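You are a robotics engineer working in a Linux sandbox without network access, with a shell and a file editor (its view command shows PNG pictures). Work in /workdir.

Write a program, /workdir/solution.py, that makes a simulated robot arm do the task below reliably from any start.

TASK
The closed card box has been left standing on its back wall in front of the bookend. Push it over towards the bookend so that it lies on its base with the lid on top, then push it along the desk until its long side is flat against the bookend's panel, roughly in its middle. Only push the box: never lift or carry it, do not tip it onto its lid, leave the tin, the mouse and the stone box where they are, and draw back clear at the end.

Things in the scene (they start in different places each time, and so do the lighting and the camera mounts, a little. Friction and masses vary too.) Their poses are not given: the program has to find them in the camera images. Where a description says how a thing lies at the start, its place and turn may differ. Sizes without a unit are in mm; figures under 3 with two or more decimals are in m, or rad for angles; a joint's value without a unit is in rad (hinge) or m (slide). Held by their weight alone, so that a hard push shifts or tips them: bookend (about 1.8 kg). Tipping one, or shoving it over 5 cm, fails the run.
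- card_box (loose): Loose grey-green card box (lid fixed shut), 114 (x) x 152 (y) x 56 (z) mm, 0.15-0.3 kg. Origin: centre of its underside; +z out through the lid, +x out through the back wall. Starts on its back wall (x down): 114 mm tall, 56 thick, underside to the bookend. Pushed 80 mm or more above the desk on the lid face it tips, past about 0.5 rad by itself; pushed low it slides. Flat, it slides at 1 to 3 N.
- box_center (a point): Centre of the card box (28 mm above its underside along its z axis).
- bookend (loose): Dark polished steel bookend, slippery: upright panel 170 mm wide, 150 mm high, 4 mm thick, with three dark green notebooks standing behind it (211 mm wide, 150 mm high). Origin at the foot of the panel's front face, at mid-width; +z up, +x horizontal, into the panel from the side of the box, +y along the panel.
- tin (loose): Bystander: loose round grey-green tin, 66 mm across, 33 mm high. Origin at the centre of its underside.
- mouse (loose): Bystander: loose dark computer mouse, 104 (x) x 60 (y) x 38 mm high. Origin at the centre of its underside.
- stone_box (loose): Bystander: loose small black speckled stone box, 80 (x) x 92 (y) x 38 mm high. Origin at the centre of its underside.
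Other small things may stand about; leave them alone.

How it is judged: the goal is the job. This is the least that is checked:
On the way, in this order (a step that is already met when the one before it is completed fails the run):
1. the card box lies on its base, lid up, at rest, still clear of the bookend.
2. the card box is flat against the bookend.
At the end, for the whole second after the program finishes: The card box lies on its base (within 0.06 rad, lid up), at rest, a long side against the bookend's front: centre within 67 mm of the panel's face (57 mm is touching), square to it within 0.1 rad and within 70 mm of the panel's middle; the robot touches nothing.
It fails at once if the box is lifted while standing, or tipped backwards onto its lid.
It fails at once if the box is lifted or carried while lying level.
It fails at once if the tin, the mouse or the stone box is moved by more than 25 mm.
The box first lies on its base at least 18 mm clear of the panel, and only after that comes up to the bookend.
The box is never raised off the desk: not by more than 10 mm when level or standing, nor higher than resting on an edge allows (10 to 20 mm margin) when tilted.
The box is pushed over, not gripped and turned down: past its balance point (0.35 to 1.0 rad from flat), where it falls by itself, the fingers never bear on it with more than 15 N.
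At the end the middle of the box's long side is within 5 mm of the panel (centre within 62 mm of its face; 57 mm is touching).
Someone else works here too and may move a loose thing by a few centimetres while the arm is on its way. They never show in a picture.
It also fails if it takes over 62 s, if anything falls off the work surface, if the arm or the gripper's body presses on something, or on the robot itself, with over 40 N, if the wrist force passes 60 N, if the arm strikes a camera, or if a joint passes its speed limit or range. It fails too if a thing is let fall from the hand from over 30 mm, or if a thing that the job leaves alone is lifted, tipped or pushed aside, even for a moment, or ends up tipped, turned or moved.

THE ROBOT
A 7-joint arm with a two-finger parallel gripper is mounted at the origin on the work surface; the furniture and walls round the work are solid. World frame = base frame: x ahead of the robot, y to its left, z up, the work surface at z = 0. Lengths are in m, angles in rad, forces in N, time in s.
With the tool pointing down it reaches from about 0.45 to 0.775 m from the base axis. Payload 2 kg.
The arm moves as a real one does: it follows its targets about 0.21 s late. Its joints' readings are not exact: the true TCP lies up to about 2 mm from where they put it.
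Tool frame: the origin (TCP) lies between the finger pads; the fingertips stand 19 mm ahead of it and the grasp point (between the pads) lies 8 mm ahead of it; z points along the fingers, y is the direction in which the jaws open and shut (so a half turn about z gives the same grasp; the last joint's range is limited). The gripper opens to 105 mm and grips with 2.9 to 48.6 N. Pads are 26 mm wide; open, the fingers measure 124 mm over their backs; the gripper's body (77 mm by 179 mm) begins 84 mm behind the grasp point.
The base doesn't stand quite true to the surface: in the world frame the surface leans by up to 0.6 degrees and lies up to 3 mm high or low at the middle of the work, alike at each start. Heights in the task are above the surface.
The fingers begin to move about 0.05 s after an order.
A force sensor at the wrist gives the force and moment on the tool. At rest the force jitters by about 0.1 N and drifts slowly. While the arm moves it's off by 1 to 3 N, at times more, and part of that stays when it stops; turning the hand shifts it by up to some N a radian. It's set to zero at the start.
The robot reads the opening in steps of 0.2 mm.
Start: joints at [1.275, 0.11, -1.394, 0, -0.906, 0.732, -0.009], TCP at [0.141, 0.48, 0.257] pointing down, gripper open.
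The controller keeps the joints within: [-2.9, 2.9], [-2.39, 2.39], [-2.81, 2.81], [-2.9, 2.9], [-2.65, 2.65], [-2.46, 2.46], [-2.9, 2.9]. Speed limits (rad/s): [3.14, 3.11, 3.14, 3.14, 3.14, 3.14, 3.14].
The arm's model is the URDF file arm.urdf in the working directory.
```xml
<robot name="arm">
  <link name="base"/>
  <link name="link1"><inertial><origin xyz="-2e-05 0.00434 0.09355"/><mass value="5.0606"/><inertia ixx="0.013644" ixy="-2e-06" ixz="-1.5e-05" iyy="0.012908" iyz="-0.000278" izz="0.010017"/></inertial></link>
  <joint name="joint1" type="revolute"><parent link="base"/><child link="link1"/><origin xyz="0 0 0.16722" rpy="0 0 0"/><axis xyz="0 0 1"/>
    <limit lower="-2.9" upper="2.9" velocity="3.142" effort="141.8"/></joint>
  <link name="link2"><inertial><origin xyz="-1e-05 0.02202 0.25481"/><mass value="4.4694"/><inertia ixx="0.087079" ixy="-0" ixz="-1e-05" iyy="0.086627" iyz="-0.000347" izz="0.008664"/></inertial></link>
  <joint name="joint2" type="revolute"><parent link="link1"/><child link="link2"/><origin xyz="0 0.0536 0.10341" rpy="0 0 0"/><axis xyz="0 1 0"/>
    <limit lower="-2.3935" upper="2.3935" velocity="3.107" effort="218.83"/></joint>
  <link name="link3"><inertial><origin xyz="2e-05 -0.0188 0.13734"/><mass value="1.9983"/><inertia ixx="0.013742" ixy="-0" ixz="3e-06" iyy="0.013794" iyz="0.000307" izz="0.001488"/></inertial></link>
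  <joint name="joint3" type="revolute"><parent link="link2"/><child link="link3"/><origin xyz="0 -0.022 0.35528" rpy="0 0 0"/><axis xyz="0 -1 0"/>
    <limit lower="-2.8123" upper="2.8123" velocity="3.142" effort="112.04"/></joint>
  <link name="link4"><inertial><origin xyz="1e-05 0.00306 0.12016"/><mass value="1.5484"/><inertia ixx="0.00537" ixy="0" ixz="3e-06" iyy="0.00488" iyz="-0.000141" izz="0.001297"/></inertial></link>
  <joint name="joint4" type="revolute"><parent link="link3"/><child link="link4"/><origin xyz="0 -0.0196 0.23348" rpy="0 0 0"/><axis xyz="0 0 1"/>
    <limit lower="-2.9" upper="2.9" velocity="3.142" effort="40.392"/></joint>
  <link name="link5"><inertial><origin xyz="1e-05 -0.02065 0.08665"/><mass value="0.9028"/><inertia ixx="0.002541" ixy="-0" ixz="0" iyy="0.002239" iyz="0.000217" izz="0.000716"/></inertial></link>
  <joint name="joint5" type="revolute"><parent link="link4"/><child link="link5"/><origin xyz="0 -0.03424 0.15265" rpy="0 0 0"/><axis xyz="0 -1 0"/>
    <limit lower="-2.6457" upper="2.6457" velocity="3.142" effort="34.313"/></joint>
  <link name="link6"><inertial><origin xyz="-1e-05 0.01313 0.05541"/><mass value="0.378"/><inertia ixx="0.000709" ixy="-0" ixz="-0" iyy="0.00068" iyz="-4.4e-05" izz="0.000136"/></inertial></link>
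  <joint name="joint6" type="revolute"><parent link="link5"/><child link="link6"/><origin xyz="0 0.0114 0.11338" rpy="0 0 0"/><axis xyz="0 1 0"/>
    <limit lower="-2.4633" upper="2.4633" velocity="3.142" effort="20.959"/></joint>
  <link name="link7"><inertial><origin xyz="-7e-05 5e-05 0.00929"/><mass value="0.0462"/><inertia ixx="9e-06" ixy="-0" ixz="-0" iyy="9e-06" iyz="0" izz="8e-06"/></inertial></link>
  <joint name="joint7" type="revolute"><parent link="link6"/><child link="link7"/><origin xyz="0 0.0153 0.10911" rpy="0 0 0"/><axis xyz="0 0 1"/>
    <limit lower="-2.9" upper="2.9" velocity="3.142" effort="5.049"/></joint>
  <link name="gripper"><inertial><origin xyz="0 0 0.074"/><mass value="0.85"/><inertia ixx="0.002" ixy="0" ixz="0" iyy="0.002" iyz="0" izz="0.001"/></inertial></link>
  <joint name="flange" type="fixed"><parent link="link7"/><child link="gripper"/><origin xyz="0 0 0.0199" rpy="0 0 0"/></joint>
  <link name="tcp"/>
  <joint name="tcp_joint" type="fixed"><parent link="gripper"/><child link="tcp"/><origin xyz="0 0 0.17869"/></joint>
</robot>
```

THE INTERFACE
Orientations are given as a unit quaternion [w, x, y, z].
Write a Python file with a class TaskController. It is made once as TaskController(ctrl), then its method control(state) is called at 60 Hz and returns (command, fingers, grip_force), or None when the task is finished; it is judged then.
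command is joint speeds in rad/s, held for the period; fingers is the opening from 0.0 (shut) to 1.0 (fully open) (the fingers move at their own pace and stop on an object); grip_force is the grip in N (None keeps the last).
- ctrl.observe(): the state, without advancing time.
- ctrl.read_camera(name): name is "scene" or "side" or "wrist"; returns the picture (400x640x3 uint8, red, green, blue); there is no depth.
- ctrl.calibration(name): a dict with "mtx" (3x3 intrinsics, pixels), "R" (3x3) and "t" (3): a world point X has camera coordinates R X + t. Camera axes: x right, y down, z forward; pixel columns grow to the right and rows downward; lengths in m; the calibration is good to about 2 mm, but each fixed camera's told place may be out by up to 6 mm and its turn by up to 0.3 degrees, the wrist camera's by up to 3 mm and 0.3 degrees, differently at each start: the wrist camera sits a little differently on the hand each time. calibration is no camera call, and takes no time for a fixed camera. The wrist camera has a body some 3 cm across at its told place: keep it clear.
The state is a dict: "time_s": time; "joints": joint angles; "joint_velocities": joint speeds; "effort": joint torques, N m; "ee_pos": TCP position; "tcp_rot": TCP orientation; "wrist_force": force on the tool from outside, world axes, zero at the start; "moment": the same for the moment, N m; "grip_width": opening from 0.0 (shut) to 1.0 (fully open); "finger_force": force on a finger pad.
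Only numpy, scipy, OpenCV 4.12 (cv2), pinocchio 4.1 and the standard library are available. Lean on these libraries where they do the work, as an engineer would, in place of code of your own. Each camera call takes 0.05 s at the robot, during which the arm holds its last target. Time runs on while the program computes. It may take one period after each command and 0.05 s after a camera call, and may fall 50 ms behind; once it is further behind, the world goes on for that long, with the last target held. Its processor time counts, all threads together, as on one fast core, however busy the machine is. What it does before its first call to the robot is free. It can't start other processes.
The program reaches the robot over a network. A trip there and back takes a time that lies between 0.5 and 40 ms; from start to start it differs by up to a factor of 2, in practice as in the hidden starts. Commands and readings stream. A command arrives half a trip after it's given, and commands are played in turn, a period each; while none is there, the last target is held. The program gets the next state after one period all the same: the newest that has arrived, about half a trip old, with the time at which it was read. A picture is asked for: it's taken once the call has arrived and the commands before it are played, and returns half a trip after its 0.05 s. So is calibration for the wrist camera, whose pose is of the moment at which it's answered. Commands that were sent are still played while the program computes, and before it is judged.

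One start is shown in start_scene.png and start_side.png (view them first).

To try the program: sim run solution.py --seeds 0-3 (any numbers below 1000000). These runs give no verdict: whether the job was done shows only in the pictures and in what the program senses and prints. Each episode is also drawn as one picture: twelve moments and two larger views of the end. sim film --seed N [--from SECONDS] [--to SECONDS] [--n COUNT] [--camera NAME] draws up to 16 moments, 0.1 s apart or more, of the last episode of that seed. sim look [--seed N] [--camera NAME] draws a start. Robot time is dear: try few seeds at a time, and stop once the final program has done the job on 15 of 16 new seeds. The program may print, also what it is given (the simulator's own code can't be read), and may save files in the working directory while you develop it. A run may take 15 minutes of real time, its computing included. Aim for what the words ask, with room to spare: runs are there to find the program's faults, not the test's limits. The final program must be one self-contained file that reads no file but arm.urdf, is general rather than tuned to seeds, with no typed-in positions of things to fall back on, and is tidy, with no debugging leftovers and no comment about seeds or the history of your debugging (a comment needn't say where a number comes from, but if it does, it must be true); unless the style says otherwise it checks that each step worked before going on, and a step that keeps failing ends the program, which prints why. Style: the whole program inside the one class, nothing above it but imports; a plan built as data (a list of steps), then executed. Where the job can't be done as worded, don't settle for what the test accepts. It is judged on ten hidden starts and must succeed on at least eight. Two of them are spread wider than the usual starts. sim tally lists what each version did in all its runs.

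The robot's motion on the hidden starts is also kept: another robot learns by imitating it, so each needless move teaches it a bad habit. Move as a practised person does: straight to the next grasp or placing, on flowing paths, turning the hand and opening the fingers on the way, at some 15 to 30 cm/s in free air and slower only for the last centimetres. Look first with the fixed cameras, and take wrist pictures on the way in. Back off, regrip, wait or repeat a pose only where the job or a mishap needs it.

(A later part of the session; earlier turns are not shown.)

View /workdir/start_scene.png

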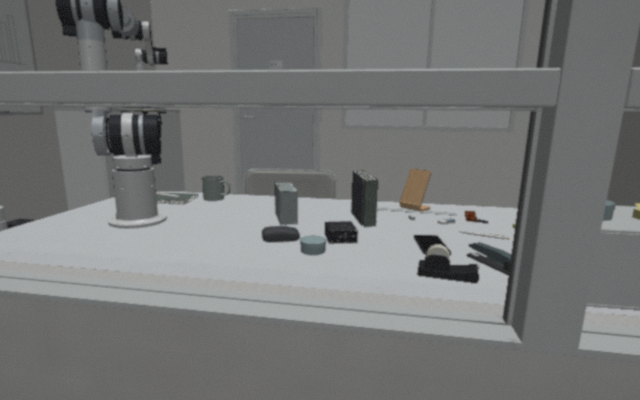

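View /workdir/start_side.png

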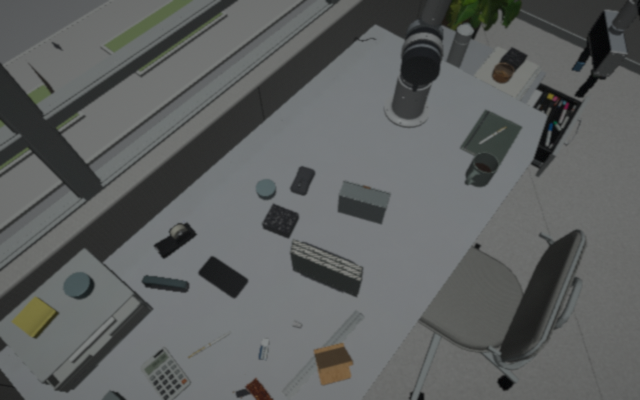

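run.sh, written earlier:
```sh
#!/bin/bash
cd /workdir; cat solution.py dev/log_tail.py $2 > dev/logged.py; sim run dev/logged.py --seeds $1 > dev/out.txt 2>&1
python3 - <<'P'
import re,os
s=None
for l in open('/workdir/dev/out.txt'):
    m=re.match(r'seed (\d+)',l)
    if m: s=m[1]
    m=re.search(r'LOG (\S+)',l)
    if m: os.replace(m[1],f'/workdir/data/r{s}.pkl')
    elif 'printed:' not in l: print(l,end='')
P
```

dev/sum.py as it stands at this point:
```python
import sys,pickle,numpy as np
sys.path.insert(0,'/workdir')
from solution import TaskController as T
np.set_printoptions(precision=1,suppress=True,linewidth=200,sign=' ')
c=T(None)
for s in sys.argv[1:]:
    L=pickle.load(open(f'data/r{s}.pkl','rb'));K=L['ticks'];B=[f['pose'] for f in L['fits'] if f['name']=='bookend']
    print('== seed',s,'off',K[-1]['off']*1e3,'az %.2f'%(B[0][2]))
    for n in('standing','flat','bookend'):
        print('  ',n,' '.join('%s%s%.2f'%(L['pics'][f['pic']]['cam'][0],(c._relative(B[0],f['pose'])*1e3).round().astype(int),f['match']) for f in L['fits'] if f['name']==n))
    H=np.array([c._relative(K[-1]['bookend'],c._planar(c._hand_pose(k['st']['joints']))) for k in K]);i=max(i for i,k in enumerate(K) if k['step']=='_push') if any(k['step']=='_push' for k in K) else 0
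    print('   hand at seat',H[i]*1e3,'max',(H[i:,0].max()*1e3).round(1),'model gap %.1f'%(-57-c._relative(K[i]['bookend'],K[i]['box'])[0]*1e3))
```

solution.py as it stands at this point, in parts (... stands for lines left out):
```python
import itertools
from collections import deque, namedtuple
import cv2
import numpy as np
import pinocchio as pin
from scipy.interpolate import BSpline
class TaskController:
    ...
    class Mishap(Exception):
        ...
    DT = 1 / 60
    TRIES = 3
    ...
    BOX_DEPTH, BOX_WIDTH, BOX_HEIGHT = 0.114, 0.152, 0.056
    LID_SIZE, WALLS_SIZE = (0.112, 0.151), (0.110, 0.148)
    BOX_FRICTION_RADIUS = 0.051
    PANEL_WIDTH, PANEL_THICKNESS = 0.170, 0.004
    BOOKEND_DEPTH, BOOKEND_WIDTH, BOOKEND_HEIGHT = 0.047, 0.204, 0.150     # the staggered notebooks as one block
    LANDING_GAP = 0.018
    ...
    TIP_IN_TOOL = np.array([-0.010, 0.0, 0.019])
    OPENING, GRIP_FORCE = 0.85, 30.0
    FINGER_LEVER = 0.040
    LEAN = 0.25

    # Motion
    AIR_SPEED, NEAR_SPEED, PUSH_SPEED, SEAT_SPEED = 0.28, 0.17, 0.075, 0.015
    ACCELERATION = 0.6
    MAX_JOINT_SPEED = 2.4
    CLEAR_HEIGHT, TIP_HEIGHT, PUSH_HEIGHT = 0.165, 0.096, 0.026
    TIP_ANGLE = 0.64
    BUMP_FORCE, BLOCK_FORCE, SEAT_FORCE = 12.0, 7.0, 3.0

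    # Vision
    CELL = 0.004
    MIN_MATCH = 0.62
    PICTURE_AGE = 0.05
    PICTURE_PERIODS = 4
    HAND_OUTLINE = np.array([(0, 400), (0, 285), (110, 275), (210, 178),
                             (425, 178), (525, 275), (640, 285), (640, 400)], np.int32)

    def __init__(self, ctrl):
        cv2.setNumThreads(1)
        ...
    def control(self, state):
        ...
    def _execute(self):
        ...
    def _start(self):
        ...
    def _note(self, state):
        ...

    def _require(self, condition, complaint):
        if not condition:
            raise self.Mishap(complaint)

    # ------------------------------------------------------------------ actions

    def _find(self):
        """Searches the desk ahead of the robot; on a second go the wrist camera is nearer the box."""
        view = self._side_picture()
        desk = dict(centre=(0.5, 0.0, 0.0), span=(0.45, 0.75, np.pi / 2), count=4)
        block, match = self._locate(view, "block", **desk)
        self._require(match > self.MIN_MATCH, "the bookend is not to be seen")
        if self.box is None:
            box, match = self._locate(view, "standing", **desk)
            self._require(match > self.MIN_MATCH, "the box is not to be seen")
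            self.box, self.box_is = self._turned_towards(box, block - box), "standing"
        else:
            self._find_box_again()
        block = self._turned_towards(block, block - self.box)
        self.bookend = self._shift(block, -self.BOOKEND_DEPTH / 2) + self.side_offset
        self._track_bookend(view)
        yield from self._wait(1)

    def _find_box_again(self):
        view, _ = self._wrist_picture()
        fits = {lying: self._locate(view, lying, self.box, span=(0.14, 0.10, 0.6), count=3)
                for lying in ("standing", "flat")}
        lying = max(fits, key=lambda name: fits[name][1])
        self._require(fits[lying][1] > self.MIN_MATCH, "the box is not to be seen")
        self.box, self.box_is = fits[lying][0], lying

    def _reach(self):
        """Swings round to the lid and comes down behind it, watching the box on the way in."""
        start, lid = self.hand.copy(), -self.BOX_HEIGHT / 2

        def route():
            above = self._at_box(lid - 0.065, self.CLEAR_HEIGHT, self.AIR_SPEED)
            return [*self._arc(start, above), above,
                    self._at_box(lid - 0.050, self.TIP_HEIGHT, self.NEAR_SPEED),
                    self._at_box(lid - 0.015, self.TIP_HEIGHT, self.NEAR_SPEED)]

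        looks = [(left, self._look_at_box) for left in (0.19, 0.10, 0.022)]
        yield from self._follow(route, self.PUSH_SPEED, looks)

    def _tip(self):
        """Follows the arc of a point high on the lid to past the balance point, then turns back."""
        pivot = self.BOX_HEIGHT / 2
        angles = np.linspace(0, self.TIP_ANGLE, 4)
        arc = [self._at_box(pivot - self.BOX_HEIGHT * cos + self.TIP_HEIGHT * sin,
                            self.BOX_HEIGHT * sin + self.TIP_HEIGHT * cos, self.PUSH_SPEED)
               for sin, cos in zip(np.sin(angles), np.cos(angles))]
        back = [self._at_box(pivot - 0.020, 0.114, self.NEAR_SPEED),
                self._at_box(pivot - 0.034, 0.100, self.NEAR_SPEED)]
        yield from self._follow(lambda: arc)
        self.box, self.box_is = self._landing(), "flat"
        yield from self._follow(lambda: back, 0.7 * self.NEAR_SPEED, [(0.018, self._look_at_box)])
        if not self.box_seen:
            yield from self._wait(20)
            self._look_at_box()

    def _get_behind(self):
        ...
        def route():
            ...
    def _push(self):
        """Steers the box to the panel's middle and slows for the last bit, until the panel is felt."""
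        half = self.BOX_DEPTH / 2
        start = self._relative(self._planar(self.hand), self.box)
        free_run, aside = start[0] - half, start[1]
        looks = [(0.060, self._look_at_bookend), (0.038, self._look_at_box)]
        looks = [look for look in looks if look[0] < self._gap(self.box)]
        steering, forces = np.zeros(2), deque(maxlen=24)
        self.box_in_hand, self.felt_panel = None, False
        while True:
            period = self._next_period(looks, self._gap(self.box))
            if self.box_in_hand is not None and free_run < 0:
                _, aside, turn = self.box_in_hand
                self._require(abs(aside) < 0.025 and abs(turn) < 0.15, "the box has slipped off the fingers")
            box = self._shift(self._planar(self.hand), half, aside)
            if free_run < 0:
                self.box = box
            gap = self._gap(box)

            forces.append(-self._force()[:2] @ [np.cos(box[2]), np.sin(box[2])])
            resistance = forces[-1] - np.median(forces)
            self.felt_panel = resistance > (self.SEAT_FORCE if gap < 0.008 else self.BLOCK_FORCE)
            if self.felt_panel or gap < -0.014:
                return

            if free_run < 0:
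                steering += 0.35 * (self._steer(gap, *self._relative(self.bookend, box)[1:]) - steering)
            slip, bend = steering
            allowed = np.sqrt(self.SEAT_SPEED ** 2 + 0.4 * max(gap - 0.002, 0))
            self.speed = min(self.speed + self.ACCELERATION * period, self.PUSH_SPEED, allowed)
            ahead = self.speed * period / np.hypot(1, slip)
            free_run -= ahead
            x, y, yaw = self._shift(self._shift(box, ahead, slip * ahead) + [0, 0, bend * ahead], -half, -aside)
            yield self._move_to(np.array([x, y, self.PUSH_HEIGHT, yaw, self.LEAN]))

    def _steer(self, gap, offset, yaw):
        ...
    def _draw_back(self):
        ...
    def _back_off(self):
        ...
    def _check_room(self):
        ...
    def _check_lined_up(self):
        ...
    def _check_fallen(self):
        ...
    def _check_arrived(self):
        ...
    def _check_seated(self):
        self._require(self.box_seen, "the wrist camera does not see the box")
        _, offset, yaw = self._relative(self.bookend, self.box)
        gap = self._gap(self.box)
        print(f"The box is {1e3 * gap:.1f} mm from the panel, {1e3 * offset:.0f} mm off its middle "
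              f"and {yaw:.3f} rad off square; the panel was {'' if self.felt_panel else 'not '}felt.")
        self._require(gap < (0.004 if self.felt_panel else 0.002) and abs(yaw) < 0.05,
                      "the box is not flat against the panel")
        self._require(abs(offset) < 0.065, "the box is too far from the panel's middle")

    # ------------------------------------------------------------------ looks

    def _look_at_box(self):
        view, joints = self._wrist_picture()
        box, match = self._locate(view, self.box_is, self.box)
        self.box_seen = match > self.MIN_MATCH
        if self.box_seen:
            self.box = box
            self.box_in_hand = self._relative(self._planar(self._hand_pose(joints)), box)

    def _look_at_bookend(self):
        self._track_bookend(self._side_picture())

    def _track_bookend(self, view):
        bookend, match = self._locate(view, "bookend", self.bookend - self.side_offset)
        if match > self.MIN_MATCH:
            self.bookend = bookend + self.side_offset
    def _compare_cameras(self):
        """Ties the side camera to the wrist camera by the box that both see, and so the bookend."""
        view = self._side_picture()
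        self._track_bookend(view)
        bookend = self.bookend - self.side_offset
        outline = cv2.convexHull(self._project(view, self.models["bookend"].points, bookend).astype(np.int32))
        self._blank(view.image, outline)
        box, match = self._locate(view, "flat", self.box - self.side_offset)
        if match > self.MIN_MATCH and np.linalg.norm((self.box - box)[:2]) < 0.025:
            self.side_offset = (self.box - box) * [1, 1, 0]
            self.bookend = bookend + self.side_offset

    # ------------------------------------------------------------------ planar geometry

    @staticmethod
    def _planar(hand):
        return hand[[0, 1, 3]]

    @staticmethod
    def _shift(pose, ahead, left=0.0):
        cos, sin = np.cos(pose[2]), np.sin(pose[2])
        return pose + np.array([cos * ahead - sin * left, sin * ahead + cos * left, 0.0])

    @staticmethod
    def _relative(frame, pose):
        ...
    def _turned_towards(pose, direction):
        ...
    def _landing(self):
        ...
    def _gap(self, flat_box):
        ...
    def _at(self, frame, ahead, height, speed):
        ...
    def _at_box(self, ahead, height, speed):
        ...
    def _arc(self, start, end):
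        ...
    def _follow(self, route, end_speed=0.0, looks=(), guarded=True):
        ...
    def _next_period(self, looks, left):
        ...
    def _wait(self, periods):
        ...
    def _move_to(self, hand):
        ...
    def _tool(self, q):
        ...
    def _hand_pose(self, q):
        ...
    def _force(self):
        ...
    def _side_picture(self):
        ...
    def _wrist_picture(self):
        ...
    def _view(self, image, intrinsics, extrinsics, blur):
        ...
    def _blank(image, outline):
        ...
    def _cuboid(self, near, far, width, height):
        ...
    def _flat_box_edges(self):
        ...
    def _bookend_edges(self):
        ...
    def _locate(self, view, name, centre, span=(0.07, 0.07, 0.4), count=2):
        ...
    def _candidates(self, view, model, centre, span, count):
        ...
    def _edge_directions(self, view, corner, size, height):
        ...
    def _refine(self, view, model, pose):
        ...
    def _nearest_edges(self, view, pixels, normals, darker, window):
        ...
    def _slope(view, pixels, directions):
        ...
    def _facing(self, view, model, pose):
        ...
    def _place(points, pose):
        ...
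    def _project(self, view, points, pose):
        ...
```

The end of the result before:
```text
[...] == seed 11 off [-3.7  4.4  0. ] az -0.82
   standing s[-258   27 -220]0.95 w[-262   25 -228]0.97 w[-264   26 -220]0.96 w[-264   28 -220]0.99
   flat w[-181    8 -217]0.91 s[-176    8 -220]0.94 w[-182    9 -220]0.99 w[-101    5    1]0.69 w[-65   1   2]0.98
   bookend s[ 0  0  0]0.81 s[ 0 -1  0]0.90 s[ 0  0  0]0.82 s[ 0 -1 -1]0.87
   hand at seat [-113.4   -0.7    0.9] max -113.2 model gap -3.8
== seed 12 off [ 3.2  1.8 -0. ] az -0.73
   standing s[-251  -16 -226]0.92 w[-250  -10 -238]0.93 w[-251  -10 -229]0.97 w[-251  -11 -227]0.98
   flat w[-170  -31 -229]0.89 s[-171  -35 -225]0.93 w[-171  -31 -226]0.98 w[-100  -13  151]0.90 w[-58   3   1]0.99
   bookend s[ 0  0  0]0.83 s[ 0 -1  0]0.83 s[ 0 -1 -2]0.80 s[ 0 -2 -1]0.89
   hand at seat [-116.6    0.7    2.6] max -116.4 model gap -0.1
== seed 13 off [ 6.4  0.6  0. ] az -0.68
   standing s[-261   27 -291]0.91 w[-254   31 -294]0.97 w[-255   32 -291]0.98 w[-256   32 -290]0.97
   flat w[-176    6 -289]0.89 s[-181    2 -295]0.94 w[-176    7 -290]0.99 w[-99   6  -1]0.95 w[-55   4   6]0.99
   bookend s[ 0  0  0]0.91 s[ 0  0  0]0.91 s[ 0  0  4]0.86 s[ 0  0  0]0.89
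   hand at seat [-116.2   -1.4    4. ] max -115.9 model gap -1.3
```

```bash
cd /workdir; cat > dev/diff.py <<'E'
import sys,pickle,numpy as np,cv2
T=[]
for s in sys.argv[1:]:
    L=pickle.load(open(f'data/r{s}.pkl','rb'));S=[p['img'] for p in L['pics'] if p['cam']=='side'];W=[p['img'] for p in L['pics'] if p['cam']=='wrist']
    a,b=[cv2.cvtColor(x,cv2.COLOR_RGB2GRAY) for x in(S[0],S[-1])]
    T.append(np.vstack([cv2.convertScaleAbs(cv2.resize(cv2.merge([a,a,b])[100:380,150:550],None,fx=1.2,fy=1.2),alpha=1.4),cv2.convertScaleAbs(cv2.resize(W[-1][:170,160:480,::-1],None,fx=1.5,fy=1.5),alpha=1.4)]));cv2.putText(T[-1],s,(5,25),0,.9,(0,255,255),2)
while len(T)%4:T.append(0*T[0])
cv2.imwrite('pics/diff.png',np.vstack([np.hstack(T[i:i+4]) for i in range(0,len(T),4)]))
E
python3 dev/diff.py 6 7 8 9 10 11 12 13; python3 dev/show.py 12 >/dev/null; cp pics/plot.png pics/p12.png; python3 dev/show.py 13 >/dev/null
```

View /workdir/pics/diff.png

View /workdir/pics/p12.png

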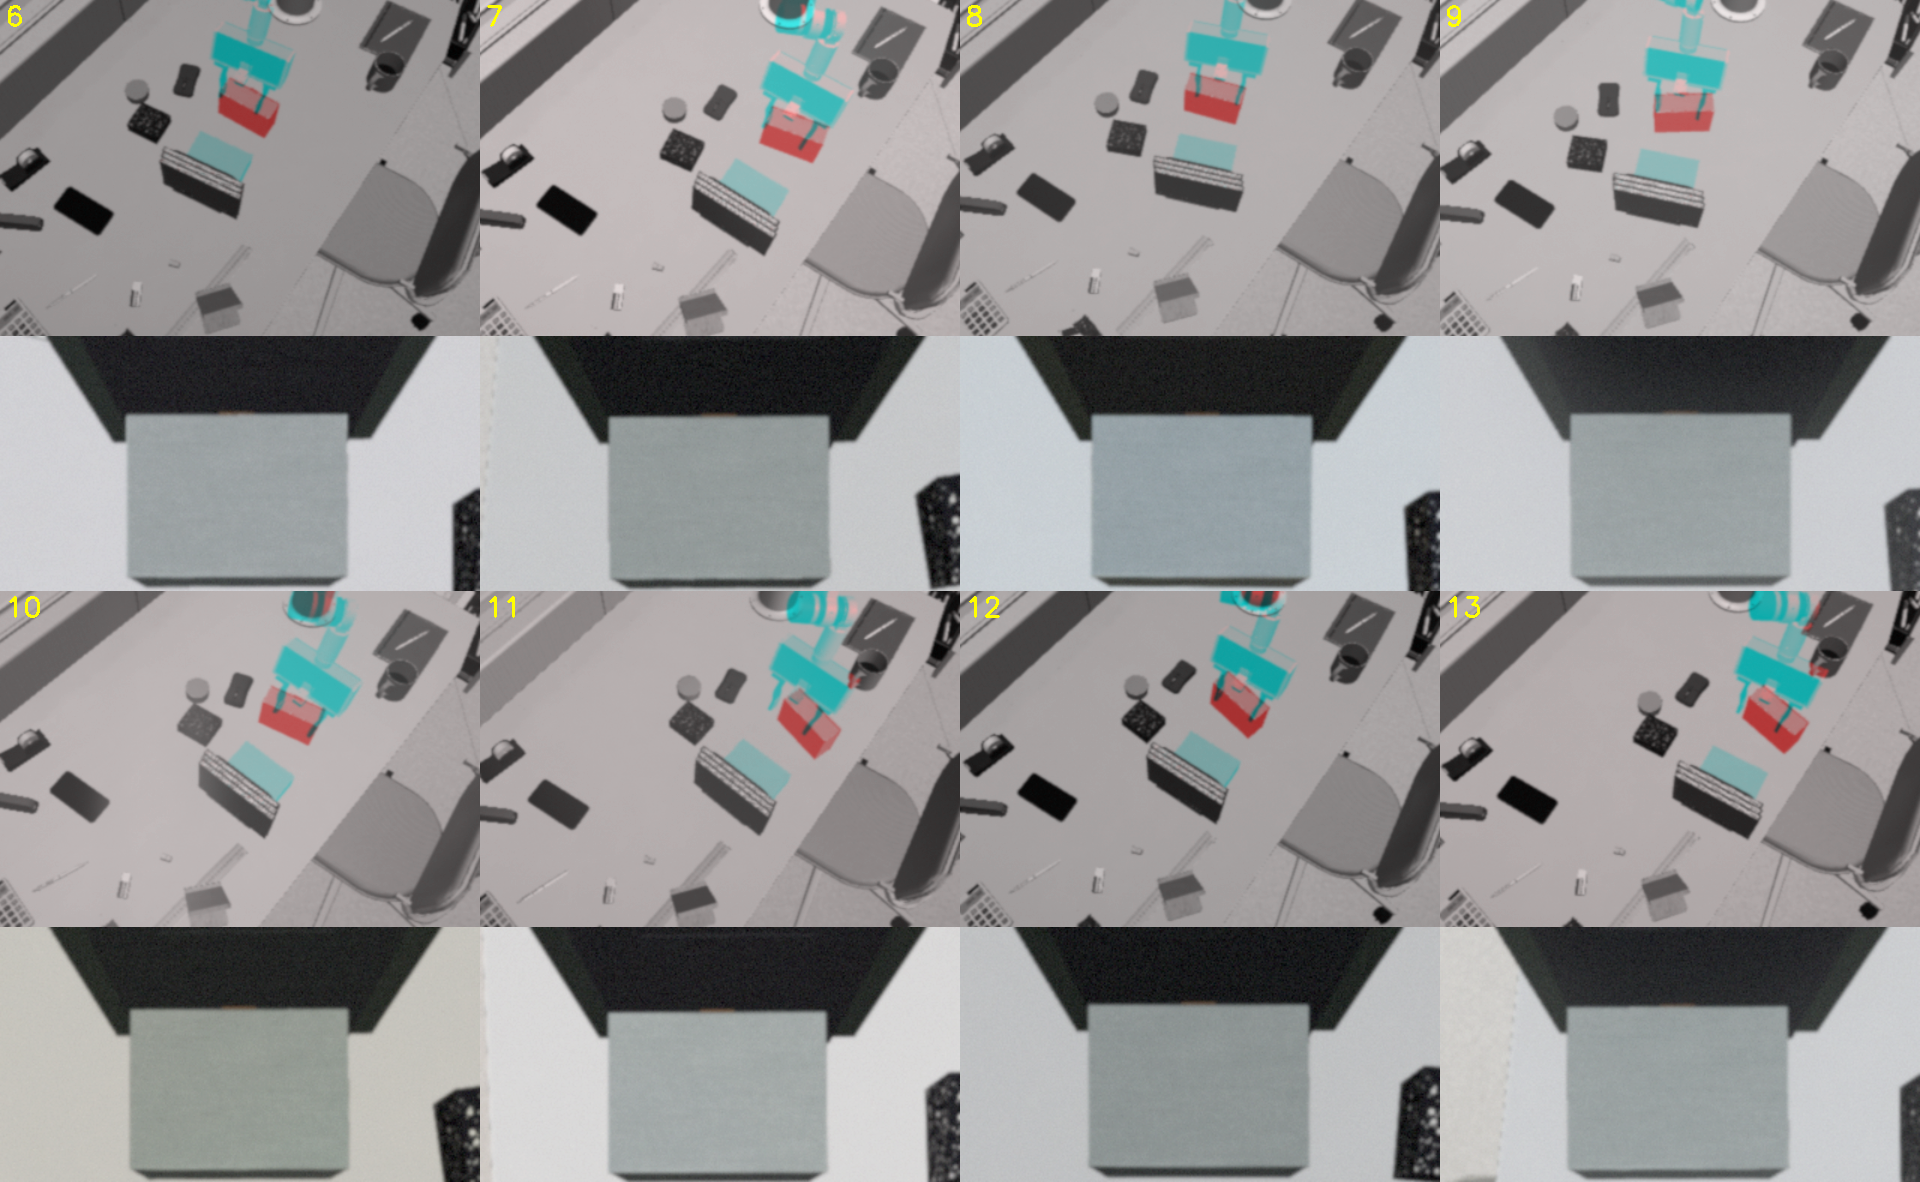

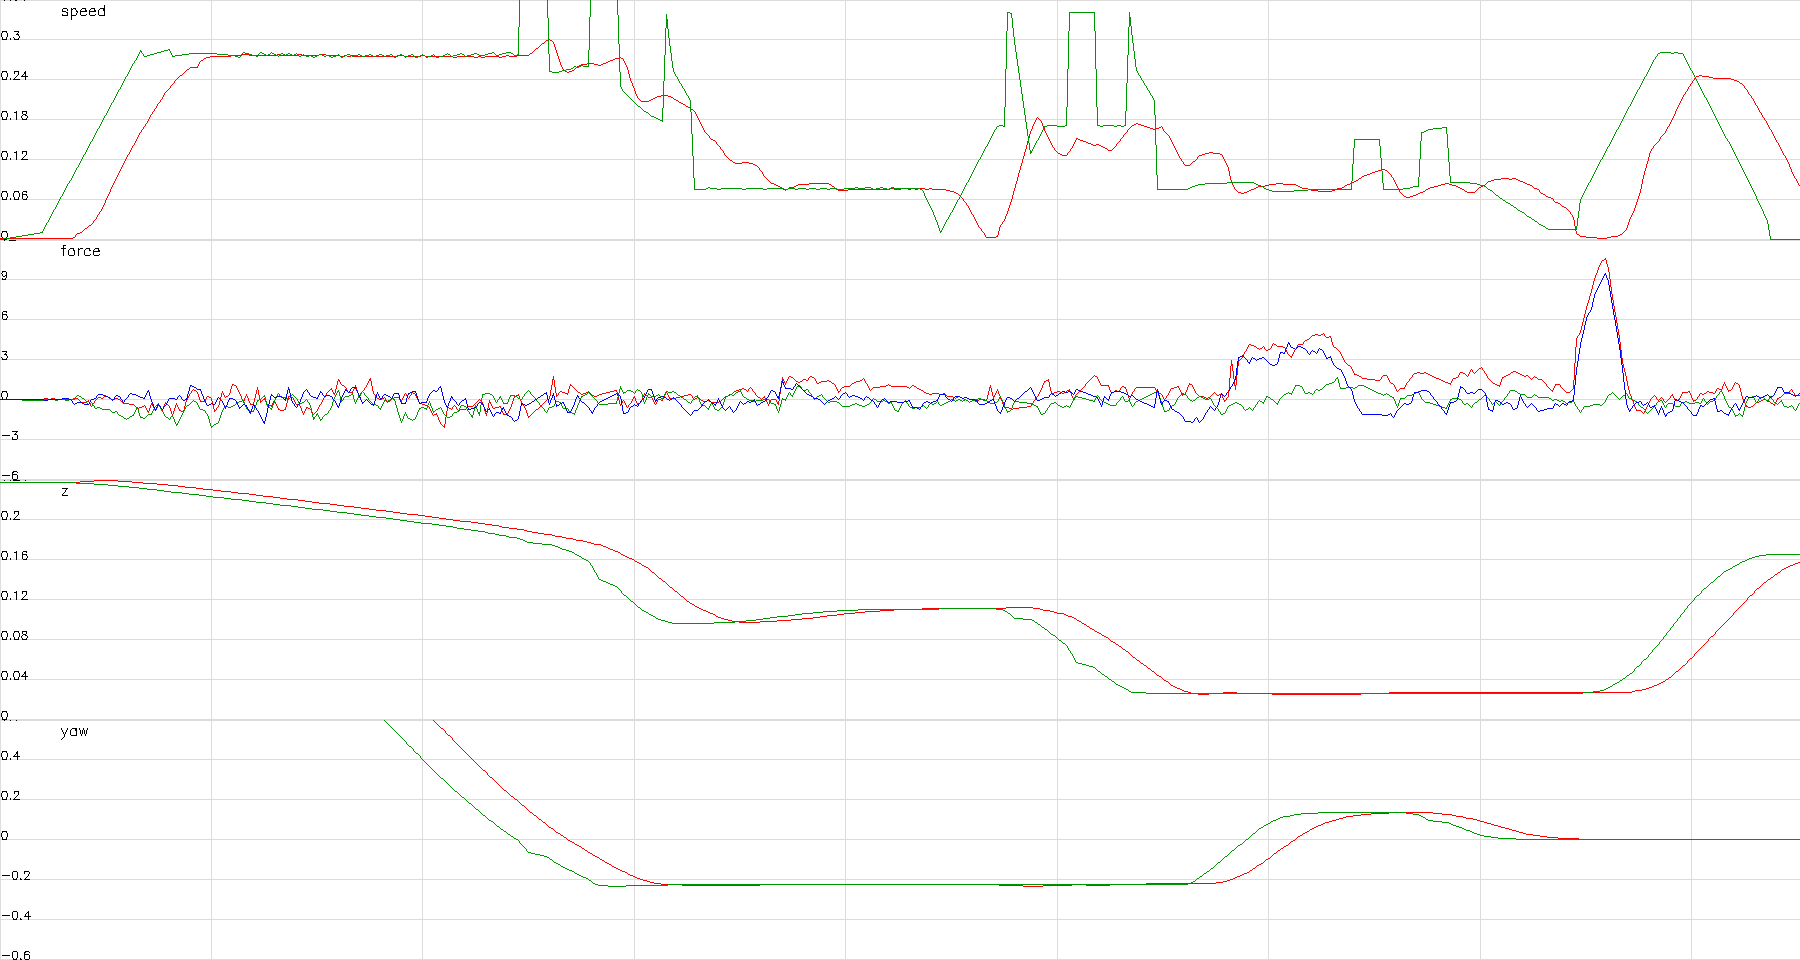

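```bash
cd /workdir; python3 - <<'E'
s=open('solution.py').read()
def rep(a,b):
    global s
    assert s.count(a)==1,a
    s=s.replace(a,b)
rep("12.0, 7.0, 3.0","12.0, 9.0, 3.5")
rep('''            self.felt_panel = resistance > (self.SEAT_FORCE if gap < 0.008 else self.BLOCK_FORCE)
''','''            arriving = self._gap(self._shift(self._planar(self._hand_pose(self.state["joints"])), half)) < 0.006
            self.felt_panel = resistance > (self.SEAT_FORCE if arriving else self.BLOCK_FORCE)
''')
rep("max(gap - 0.002, 0)","max(gap - 0.005, 0)")
rep("gap < (0.004 if self.felt_panel else 0.002) and","abs(gap) < (0.0045 if self.felt_panel else 0.0025) and")
rep("[:2]) < 0.025","[:2]) < 0.020")
open('solution.py','w').write(s)
E
cat > dev/inj_moved.py <<'E'

_B2 = TaskController
class TaskController(_B2):
    """Acts as if the box had stood elsewhere until just before the last look of the reach, and the bookend until after the fall."""
    n = 0
    def _find(s):
        yield from super()._find()
        if s.n == 0:
            s.d = [(-0.035, 0.0), (0.03, 0.0), (0.0, 0.035)][int(s.L['pics'][0]['img'].sum()) % 3]; print('inject', s.d)
            s.box = s._shift(s.box, *s.d); s.bookend = s._shift(s.bookend, 0.025, -0.03) + [0, 0, 0.1]
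    def _look_at_box(s):
        s.n += 1
        super()._look_at_box()
        if s.n <= 2 and s.box_seen: s.box = s._shift(s.box, *s.d)
E
cat > dev/inj_short.py <<'E'

_B2 = TaskController
class TaskController(_B2):
    """First tip stops short of the balance point; first push stops 3 mm of target short of the panel."""
    a = b = 0
    def _tip(s):
        s.a += 1; s.TIP_ANGLE = 0.33 if s.a == 1 else _B2.TIP_ANGLE
        yield from super()._tip()
    def _push(s):
        s.b += 1
        for c in super()._push():
            yield c
            if s.b == 1 and s._gap(s.box) < 0.007: s.felt_panel = True; return
E
dev/run.sh 14-17 dev/inj_moved.py | grep -v drawn; python3 dev/sum.py 14 15 16 17; dev/run.sh 18-19 dev/inj_short.py;  python3 dev/sum.py 18 19
```

```text
seed 14: ran (12.99 s, 0.19 s of it while the program computed)
  peaks (forces smoothed over 0.04 s; joint_speed as a share of its limit): {'wrist_N': 11.55, 'joint_speed': 0.29}
    inject (0.0, 0.035)
    Step 'reach behind the lid' did not work: the box has been moved.
    The box is 0.5 mm from the panel, -1 mm off its middle and 0.005 rad off square; the panel was felt.
    Done: the box lies lid up against the bookend.
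seed 15: ran (9.9 s, 0.13 s of it while the program computed)
  peaks (forces smoothed over 0.04 s; joint_speed as a share of its limit): {'wrist_N': 11.52, 'joint_speed': 0.36}
    inject (-0.035, 0.0)
    The box is -0.5 mm from the panel, 1 mm off its middle and 0.009 rad off square; the panel was felt.
    Done: the box lies lid up against the bookend.
seed 16: ran (12.26 s, 0.18 s of it while the program computed)
  peaks (forces smoothed over 0.04 s; joint_speed as a share of its limit): {'wrist_N': 10.85, 'joint_speed': 0.34}
    inject (0.03, 0.0)
    Step 'reach behind the lid' did not work: the box has been moved.
    The box is 0.2 mm from the panel, -0 mm off its middle and -0.000 rad off square; the panel was felt.
    Done: the box lies lid up against the bookend.
seed 17: ran (12.12 s, 0.22 s of it while the program computed)
  peaks (forces smoothed over 0.04 s; joint_speed as a share of its limit): {'wrist_N': 10.02, 'joint_speed': 0.24}
    inject (0.03, 0.0)
    Step 'reach behind the lid' did not work: the box has been moved.
    The box is -0.4 mm from the panel, -0 mm off its middle and -0.002 rad off square; the panel was felt.
    Done: the box lies lid up against the bookend.
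4 run
== seed 14 off [-5.7  4.5  0. ] az -0.28
   standing s[-242   -6  130]0.97 w[-244  -41  128]0.48 w[-250   -5  133]0.96 w[-250   -3  135]0.95 w[-250   -3  135]0.97 w[-250   -3  135]0.96 w[-250   -4  131]0.97 w[-250   -4  134]0.97
   flat w[-223    9  133]0.32 w[-167    6  132]0.90 s[-160    4  128]0.98 w[-168    7  133]0.98 w[-101    3    5]0.66 w[-64   2   6]0.98
   bookend s[ 0  0  0]0.87 s[ 0  0  0]0.85 s[ 0  0  0]0.87 s[-1  0 10]0.88 s[ 0  0  0]0.87
   hand at seat [-113.2   -1.9    9.5] max -113.0 model gap -4.4
== seed 15 off [ 1.1  2.6  0. ] az -0.82
   standing s[-245  -25  -95]0.90 w[-243  -26 -117]0.96 w[-242  -28 -103]0.96 w[-244  -23  -88]0.97
   flat w[-164  -31  -90]0.91 s[-163  -33  -96]0.94 w[-163  -30  -87]0.98 w[-102  -10  129]0.88 w[-58   2   9]0.98
   bookend s[ 0  0  0]0.91 s[ 0  0  0]0.91 s[ 0  0 -2]0.82 s[ 0 -1  0]0.91
   hand at seat [-112.8    0.8   -1.6] max -112.3 model gap -4.0
== seed 16 off [-8.1  6.6  0. ] az -0.62
   standing s[-242  -41  215]0.97 w[-253  -40  218]0.94 w[-253  -40  214]0.97 w[-254  -40  213]0.98 w[-254  -41  216]0.96 w[-254  -40  216]0.96 w[-254  -40  216]0.97 w[-254  -40  215]0.97
   flat w[-257  -58  218]0.68 w[-170  -23  210]0.91 s[-160  -24  209]0.98 w[-171  -23  215]0.97 w[-117  -10   -1]0.90 w[-68   1   1]0.98
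   bookend s[ 0  0  0]0.92 s[ 0  0  0]0.92 s[ 0  0 -1]0.92 s[ 0  0 -1]0.92 s[ 0  0  1]0.92
   hand at seat [-112.3    0.3   -1.1] max -112.2 model gap -4.7
== seed 17 off [ 4.1  6.4  0. ] az -0.61
   standing s[-256  -15   64]0.95 w[-255   -9   67]0.94 w[-256   -6   70]0.97 w[-256   -7   73]0.98 w[-256   -7   66]0.97 w[-256   -7   70]0.97 w[-256   -7   67]0.98 w[-256   -7   68]0.98
   flat w[-261  -24   63]0.67 w[-173   -2   73]0.90 s[-172  -10   68]0.97 w[-172   -1   72]0.98 w[-93   5   2]0.75 w[-57   8   0]0.98
   bookend s[ 0  0  0]0.90 s[ 0  0  0]0.90 s[ 0  1  1]0.88 s[ 0  1  1]0.89 s[ 0  1  2]0.88
   hand at seat [-115.5    1.3   -0.9] max -115.4 model gap -1.4
seed 18: ran (16.57 s, 0.22 s of it while the program computed)
  peaks (forces smoothed over 0.04 s; joint_speed as a share of its limit): {'wrist_N': 15.17, 'joint_speed': 0.22}
    Step 'get behind the box' did not work: the wrist camera does not see the box.
    The box is 10.7 mm from the panel, 1 mm off its middle and -0.004 rad off square; the panel was felt.
    Step 'draw back' did not work: the box is not flat against the panel.
    The box is 0.8 mm from the panel, 0 mm off its middle and 0.003 rad off square; the panel was felt.
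    Done: the box lies lid up against the bookend.
seed 19: ran (16.77 s, 0.23 s of it while the program computed)
  peaks (forces smoothed over 0.04 s; joint_speed as a share of its limit): {'wrist_N': 13.77, 'joint_speed': 0.22}
    Step 'get behind the box' did not work: the wrist camera does not see the box.
    The box is 8.3 mm from the panel, 1 mm off its middle and -0.006 rad off square; the panel was felt.
    Step 'draw back' did not work: the box is not flat against the panel.
    The box is -0.0 mm from the panel, 1 mm off its middle and -0.002 rad off square; the panel was felt.
    Done: the box lies lid up against the bookend.
seed 18 drawn, picture: /workdir/pics/film_35_18.png
seed 19 drawn, picture: /workdir/pics/film_35_19.png
2 run
== seed 18 off [ 1.5 -1.2  0. ] az -0.79
   standing s[-234   -2   56]0.92 w[-230   -4   41]0.94 w[-231   -4   48]0.97 w[-232   -3   53]0.97 w[-232   -3   52]0.97 w[-232   -2   50]0.97 w[-232   -2   52]0.97 w[-232   -2   51]0.97 w[-101  -13  -11]0.44
   flat w[-218  -25   54]0.65 s[-240   -1   97]0.44 w[-208  -22   94]0.31 w[-186  -12   39]0.34 w[-148    1   52]0.90 s[-151    2   45]0.93 w[-149    1   53]0.98 w[-91  -2   3]0.73 w[-65   0  -3]0.96 w[-65  -1  -3]0.96 s[-67  -1 -20]0.72 w[-65  -1  -2]0.99 w[-56   1   7]0.99
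   bookend s[ 0  0  0]0.82 s[ 0  0  1]0.82 s[ 0  0  0]0.82 s[ 0  1  1]0.82 s[ 0  0  1]0.82 s[ 0  0  1]0.81 s[ 0  1  5]0.81 s[ 0  1  5]0.81 s[ 0  1  4]0.80
   hand at seat [-112.9   -1.     1.3] max -112.6 model gap -4.2
== seed 19 off [-3.5  5.3  0. ] az -0.81
   standing s[-253    6   27]0.93 w[-258    5    8]0.93 w[-258    5   24]0.97 w[-258    7   29]0.98 w[-260    7   25]0.98 w[-259    7   27]0.98 w[-259    9   28]0.98 w[-259    7   26]0.98 w[-109  -11  -15]0.43
   flat w[-244  -15   27]0.67 s[-256    5   48]0.48 w[-234  -12   65]0.37 w[-214   -3    6]0.34 w[-176    9   26]0.91 s[-168    9   22]0.89 w[-175    9   27]0.99 w[-113    3   -2]0.90 w[-73   1  -5]0.95 w[-73   1  -8]0.96 s[-66   0 -13]0.78 w[-73   1  -5]0.99 w[-63   2  -2]0.99
   bookend s[ 0  0  0]0.82 s[ 0  0  1]0.82 s[ 0  0 -1]0.82 s[ 0  0  2]0.81 s[ 0  0 -1]0.82 s[ 0  0  1]0.80 s[ 0  0  1]0.80 s[ 0  0  0]0.80 s[ 0  0  1]0.80
   hand at seat [-113.8    0.7   -0. ] max -113.5 model gap -3.5
```

```bash
cd /workdir; python3 - <<'E'
s=open('solution.py').read()
def rep(a,b):
    global s
    assert s.count(a)==1,a
    s=s.replace(a,b)
rep("    MIN_MATCH = 0.62\n","    MIN_MATCH, SURE_MATCH = 0.62, 0.80\n")
rep('''[(0.018, self._look_at_box)])
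        if not self.box_seen:
            yield from self._wait(20)
            self._look_at_box()
''','''[(0.018, self._look_for_fall)])
        if not self.box_seen:
            yield from self._wait(20)
            self._look_for_fall()
''')
rep('''    def _look_at_box(self):
''','''    def _look_at_box(self, least=MIN_MATCH):
''')
rep("self.box_seen = match > self.MIN_MATCH","self.box_seen = match > least")
rep('''    def _look_at_bookend(self):
''','''    def _look_for_fall(self):
        """A box that still stands shares a corner with a flat one, so only a sure match counts."""
        self._look_at_box(self.SURE_MATCH)

    def _look_at_bookend(self):
''')
open('solution.py','w').write(s)
E
cat > dev/inj_short.py <<'E'

_B2 = TaskController
class TaskController(_B2):
    a = 0
    def _tip(s):
        s.a += 1; s.TIP_ANGLE = 0.33 if s.a == 1 else _B2.TIP_ANGLE
        yield from super()._tip()
E
dev/run.sh 18-19 dev/inj_short.py;  python3 dev/sum.py 18 19; awk 'length>120{print FILENAME": "FNR}' solution.py; sim film --seed 19 --from 3 --to 11 --n 16
```

```text
seed 18: ran (15.29 s, 0.23 s of it while the program computed)
  peaks (forces smoothed over 0.04 s; joint_speed as a share of its limit): {'wrist_N': 14.77, 'joint_speed': 0.22}
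    Step 'tip the box over' did not work: the box is not seen lying flat.
    Step 'get behind the box' did not work: the wrist camera does not see the box.
    The box is 3.1 mm from the panel, 0 mm off its middle and -0.001 rad off square; the panel was felt.
    Done: the box lies lid up against the bookend.
seed 19: ran (15.72 s, 0.23 s of it while the program computed)
  peaks (forces smoothed over 0.04 s; joint_speed as a share of its limit): {'wrist_N': 10.57, 'joint_speed': 0.22}
    Step 'tip the box over' did not work: the box is not seen lying flat.
    Step 'get behind the box' did not work: the box has been moved.
    The box is -1.3 mm from the panel, 1 mm off its middle and 0.001 rad off square; the panel was felt.
    Done: the box lies lid up against the bookend.
seed 18 drawn, picture: /workdir/pics/film_37_18.png
seed 19 drawn, picture: /workdir/pics/film_37_19.png
2 run
== seed 18 off [ 2.2 -3.7  0. ] az -0.79
   standing s[-234   -2   56]0.92 w[-230   -4   41]0.94 w[-231   -4   48]0.97 w[-232   -3   53]0.97 w[-232   -3   46]0.69 w[-232   -2   52]0.97 w[-232   -2   50]0.97 w[-231   -2   51]0.97 w[-231   -2   50]0.97
   flat w[-218  -25   54]0.65 w[-221   21   49]0.66 w[-241  -20   44]0.76 s[-240   -1   94]0.44 w[-176  -23   49]0.54 w[-227   18   45]0.30 w[-146    1   50]0.90 s[-150    2   44]0.94 w[-148    1   51]0.98 w[-91  -2   3]0.74 w[-56  -1   2]0.99
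   bookend s[ 0  0  0]0.82 s[ 0  0  0]0.82 s[ 0  0  0]0.81 s[ 0  0  0]0.82 s[ 0  1  1]0.82 s[ 0  0  1]0.82 s[ 0  0  3]0.80
   hand at seat [-115.2    1.4   -2.6] max -114.9 model gap -1.7
== seed 19 off [-5.1  5.5  0. ] az -0.81
   standing s[-253    6   27]0.93 w[-258    5    8]0.93 w[-258    5   24]0.97 w[-258    7   29]0.98 w[-260    7   25]0.69 w[-260    8   24]0.98 w[-259    8   24]0.98 w[-258    7   25]0.97 w[-259    7   26]0.98
   flat w[-244  -15   27]0.67 w[-244  -16   27]0.67 w[-270   22   22]0.78 s[-257    7   62]0.50 w[-318   69   27]0.65 w[-250   18   60]0.33 w[-175    8   25]0.91 s[-168    8   17]0.90 w[-174    9   25]0.99 w[-113    3   -3]0.90 w[-63   1   2]0.98
   bookend s[ 0  0  0]0.82 s[ 0  0  2]0.82 s[ 0  0  2]0.81 s[ 0  0  0]0.82 s[ 0  0  0]0.82 s[ 0  0  2]0.81 s[ 0  0  1]0.80
   hand at seat [-112.5    1.5    1.4] max -112.3 model gap -3.9
picture: /workdir/pics/part_0_19.png
```

```bash
cd /workdir; python3 - <<'E'
s=open('solution.py').read()
def rep(a,b):
    global s
    assert s.count(a)==1,a
    s=s.replace(a,b)
a=s.index('    def _find(self):');b=s.index('    def _reach(self):')
s=s[:a]+'''    def _find(self):
        """Searches the desk ahead of the robot for the bookend and the box."""
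        view = self._side_picture()
        desk = dict(centre=(0.5, 0.0, 0.0), span=(0.45, 0.75, np.pi / 2), count=4)
        block, match = self._locate(view, "block", **desk)
        self._require(match > self.MIN_MATCH, "the bookend is not to be seen")
        if self.box is None:
            box, match = self._locate(view, "standing", **desk)
            self._require(match > self.MIN_MATCH, "the box is not to be seen")
            self.box, self.box_is = self._turned_towards(box, block - box), "standing"
            self._place_bookend(view, block)
        else:
            self._place_bookend(view, block)
            self._find_box_again(view)
        yield from self._wait(1)

    def _place_bookend(self, view, block):
        """The bookend's panel is on that side of the block which faces the box."""
        block = self._turned_towards(block, block - self.box)
        self.bookend = self._shift(block, -self.BOOKEND_DEPTH / 2) + self.side_offset
        self._track_bookend(view)

    def _find_box_again(self, view):
        """After a mishap the box is somewhere near its last place, and may stand or lie."""
        self._blank_bookend(view)
        fits = {lying: self._locate(view, lying, self.box - self.side_offset, span=(0.14, 0.14, 0.6), count=4)
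                for lying in ("standing", "flat")}
        lying = max(fits, key=lambda name: fits[name][1])
        self._require(fits[lying][1] > self.MIN_MATCH, "the box is not to be seen")
        self.box, self.box_is = fits[lying][0] + self.side_offset, lying
        if lying == "flat":
            self._look_at_box()

'''+s[b:]
rep('''        """A box that still stands shares a corner with a flat one, so only a sure match counts."""
        self._look_at_box(self.SURE_MATCH)
''','''        """A box that still stands looks partly like a flat one: only a sure match near the landing counts."""
        self._look_at_box(self.SURE_MATCH, within=0.025)
''')
rep("least=MIN_MATCH):","least=MIN_MATCH, within=np.inf):")
rep("self.box_seen = match > least","self.box_seen = match > least and np.linalg.norm((box - self.box)[:2]) < within")
rep('''        outline = cv2.convexHull(self._project(view, self.models["bookend"].points, bookend).astype(np.int32))
        self._blank(view.image, outline)
''','''        self._blank_bookend(view)
''')
rep('''    @staticmethod
    def _blank(''','''    def _blank_bookend(self, view):
        """From the side camera the bookend may hide a part of the box."""
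        pixels = self._project(view, self.models["bookend"].points, self.bookend - self.side_offset)
        self._blank(view.image, cv2.convexHull(np.rint(pixels).astype(np.int32)))

    @staticmethod
    def _blank(''')
open('solution.py','w').write(s)
E
cat > dev/again.py <<'E'
import sys,pickle,numpy as np,cv2
sys.path.insert(0,'/workdir')
from solution import TaskController as T
np.set_printoptions(precision=1,suppress=True,linewidth=200)
for s in range(2,20):
    c=T(None);L=pickle.load(open(f'data/r{s}.pkl','rb'));S=[p for p in L['pics'] if p['cam']=='side'];o=[]
    for p in S:
        k=L['ticks'][min(p['tick'],len(L['ticks'])-1)]
        v=T.View(cv2.GaussianBlur(p['img'].astype('f4'),(0,0),.7),p['P'],p['eye']);c.bookend=k['bookend'].copy();c._track_bookend(v);c._blank_bookend(v)
        R={n:c._locate(v,n,k['box'],span=(.14,.14,.6),count=4) for n in('standing','flat')}
        o.append('%.2f/%.2f'%(R['standing'][1],R['flat'][1]))
    print(s,' '.join(o),'final side gap',(c._relative(c.bookend,R['flat'][0])*1e3+[57,0,0]))
E
python3 dev/again.py
```

```text
2 0.96/0.35 0.37/0.93 0.45/0.88 0.43/0.80 final side gap [ 1.3 -0.1 -0.5]
3 0.92/0.41 0.43/0.92 0.46/0.89 0.55/0.70 final side gap [  0.7   1.4 -14.4]
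4 0.93/0.28 0.39/0.93 0.36/0.89 0.47/0.77 0.47/0.77 0.47/0.80 0.46/0.79 0.46/0.76 0.47/0.77 0.46/0.77 0.46/0.79 0.47/0.80 final side gap [ 0.1  4.7 -4.3]
5 0.93/0.39 0.39/0.94 0.57/0.89 0.54/0.70 final side gap [  0.1   2.8 -17.1]
6 0.92/0.40 0.45/0.93 0.54/0.86 0.68/0.69 final side gap [  0.6  -0.6 -19.1]
7 0.97/0.53 0.60/0.98 0.66/0.90 0.68/0.68 final side gap [0.3 1.  2.6]
8 0.98/0.45 0.62/0.98 0.63/0.94 0.69/0.61 final side gap [ 0.9 -1.4 -6. ]
9 0.93/0.44 0.56/0.97 0.62/0.93 0.69/0.68 final side gap [0.8 2.  2.3]
10 0.98/0.48 0.63/0.98 0.54/0.85 0.58/0.69 final side gap [ -0.5  -1.4 -20.4]
11 0.95/0.35 0.45/0.94 0.56/0.87 0.58/0.60 final side gap [-0.4  2.9 -3.9]
12 0.92/0.38 0.39/0.93 0.57/0.83 0.58/0.69 final side gap [ 0.4 -0.1 -9.2]
13 0.91/0.30 0.58/0.94 0.64/0.95 0.69/0.68 final side gap [-1.1  0.9  4.3]
14 0.97/0.50 0.97/0.50 0.55/0.97 0.59/0.89 0.56/0.54 final side gap [ 1.1 -0.8 -4.9]
15 0.90/0.36 0.48/0.94 0.66/0.89 0.69/0.62 final side gap [ 0.2 -0.3  3.9]
16 0.97/0.54 0.97/0.54 0.61/0.97 0.62/0.78 0.69/0.61 final side gap [  1.    0.1 -14.2]
17 0.97/0.45 0.97/0.45 0.59/0.97 0.62/0.85 0.68/0.68 final side gap [ 0.5  0.6 -6.6]
18 0.92/0.44 0.92/0.45 0.92/0.42 0.92/0.41 0.65/0.94 0.57/0.87 0.61/0.69 final side gap [-0.4 -1.3 -7.5]
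19 0.92/0.52 0.94/0.50 0.94/0.50 0.94/0.51 0.57/0.91 0.49/0.89 0.53/0.71 final side gap [ 0.7  1.6 -3.8]
```

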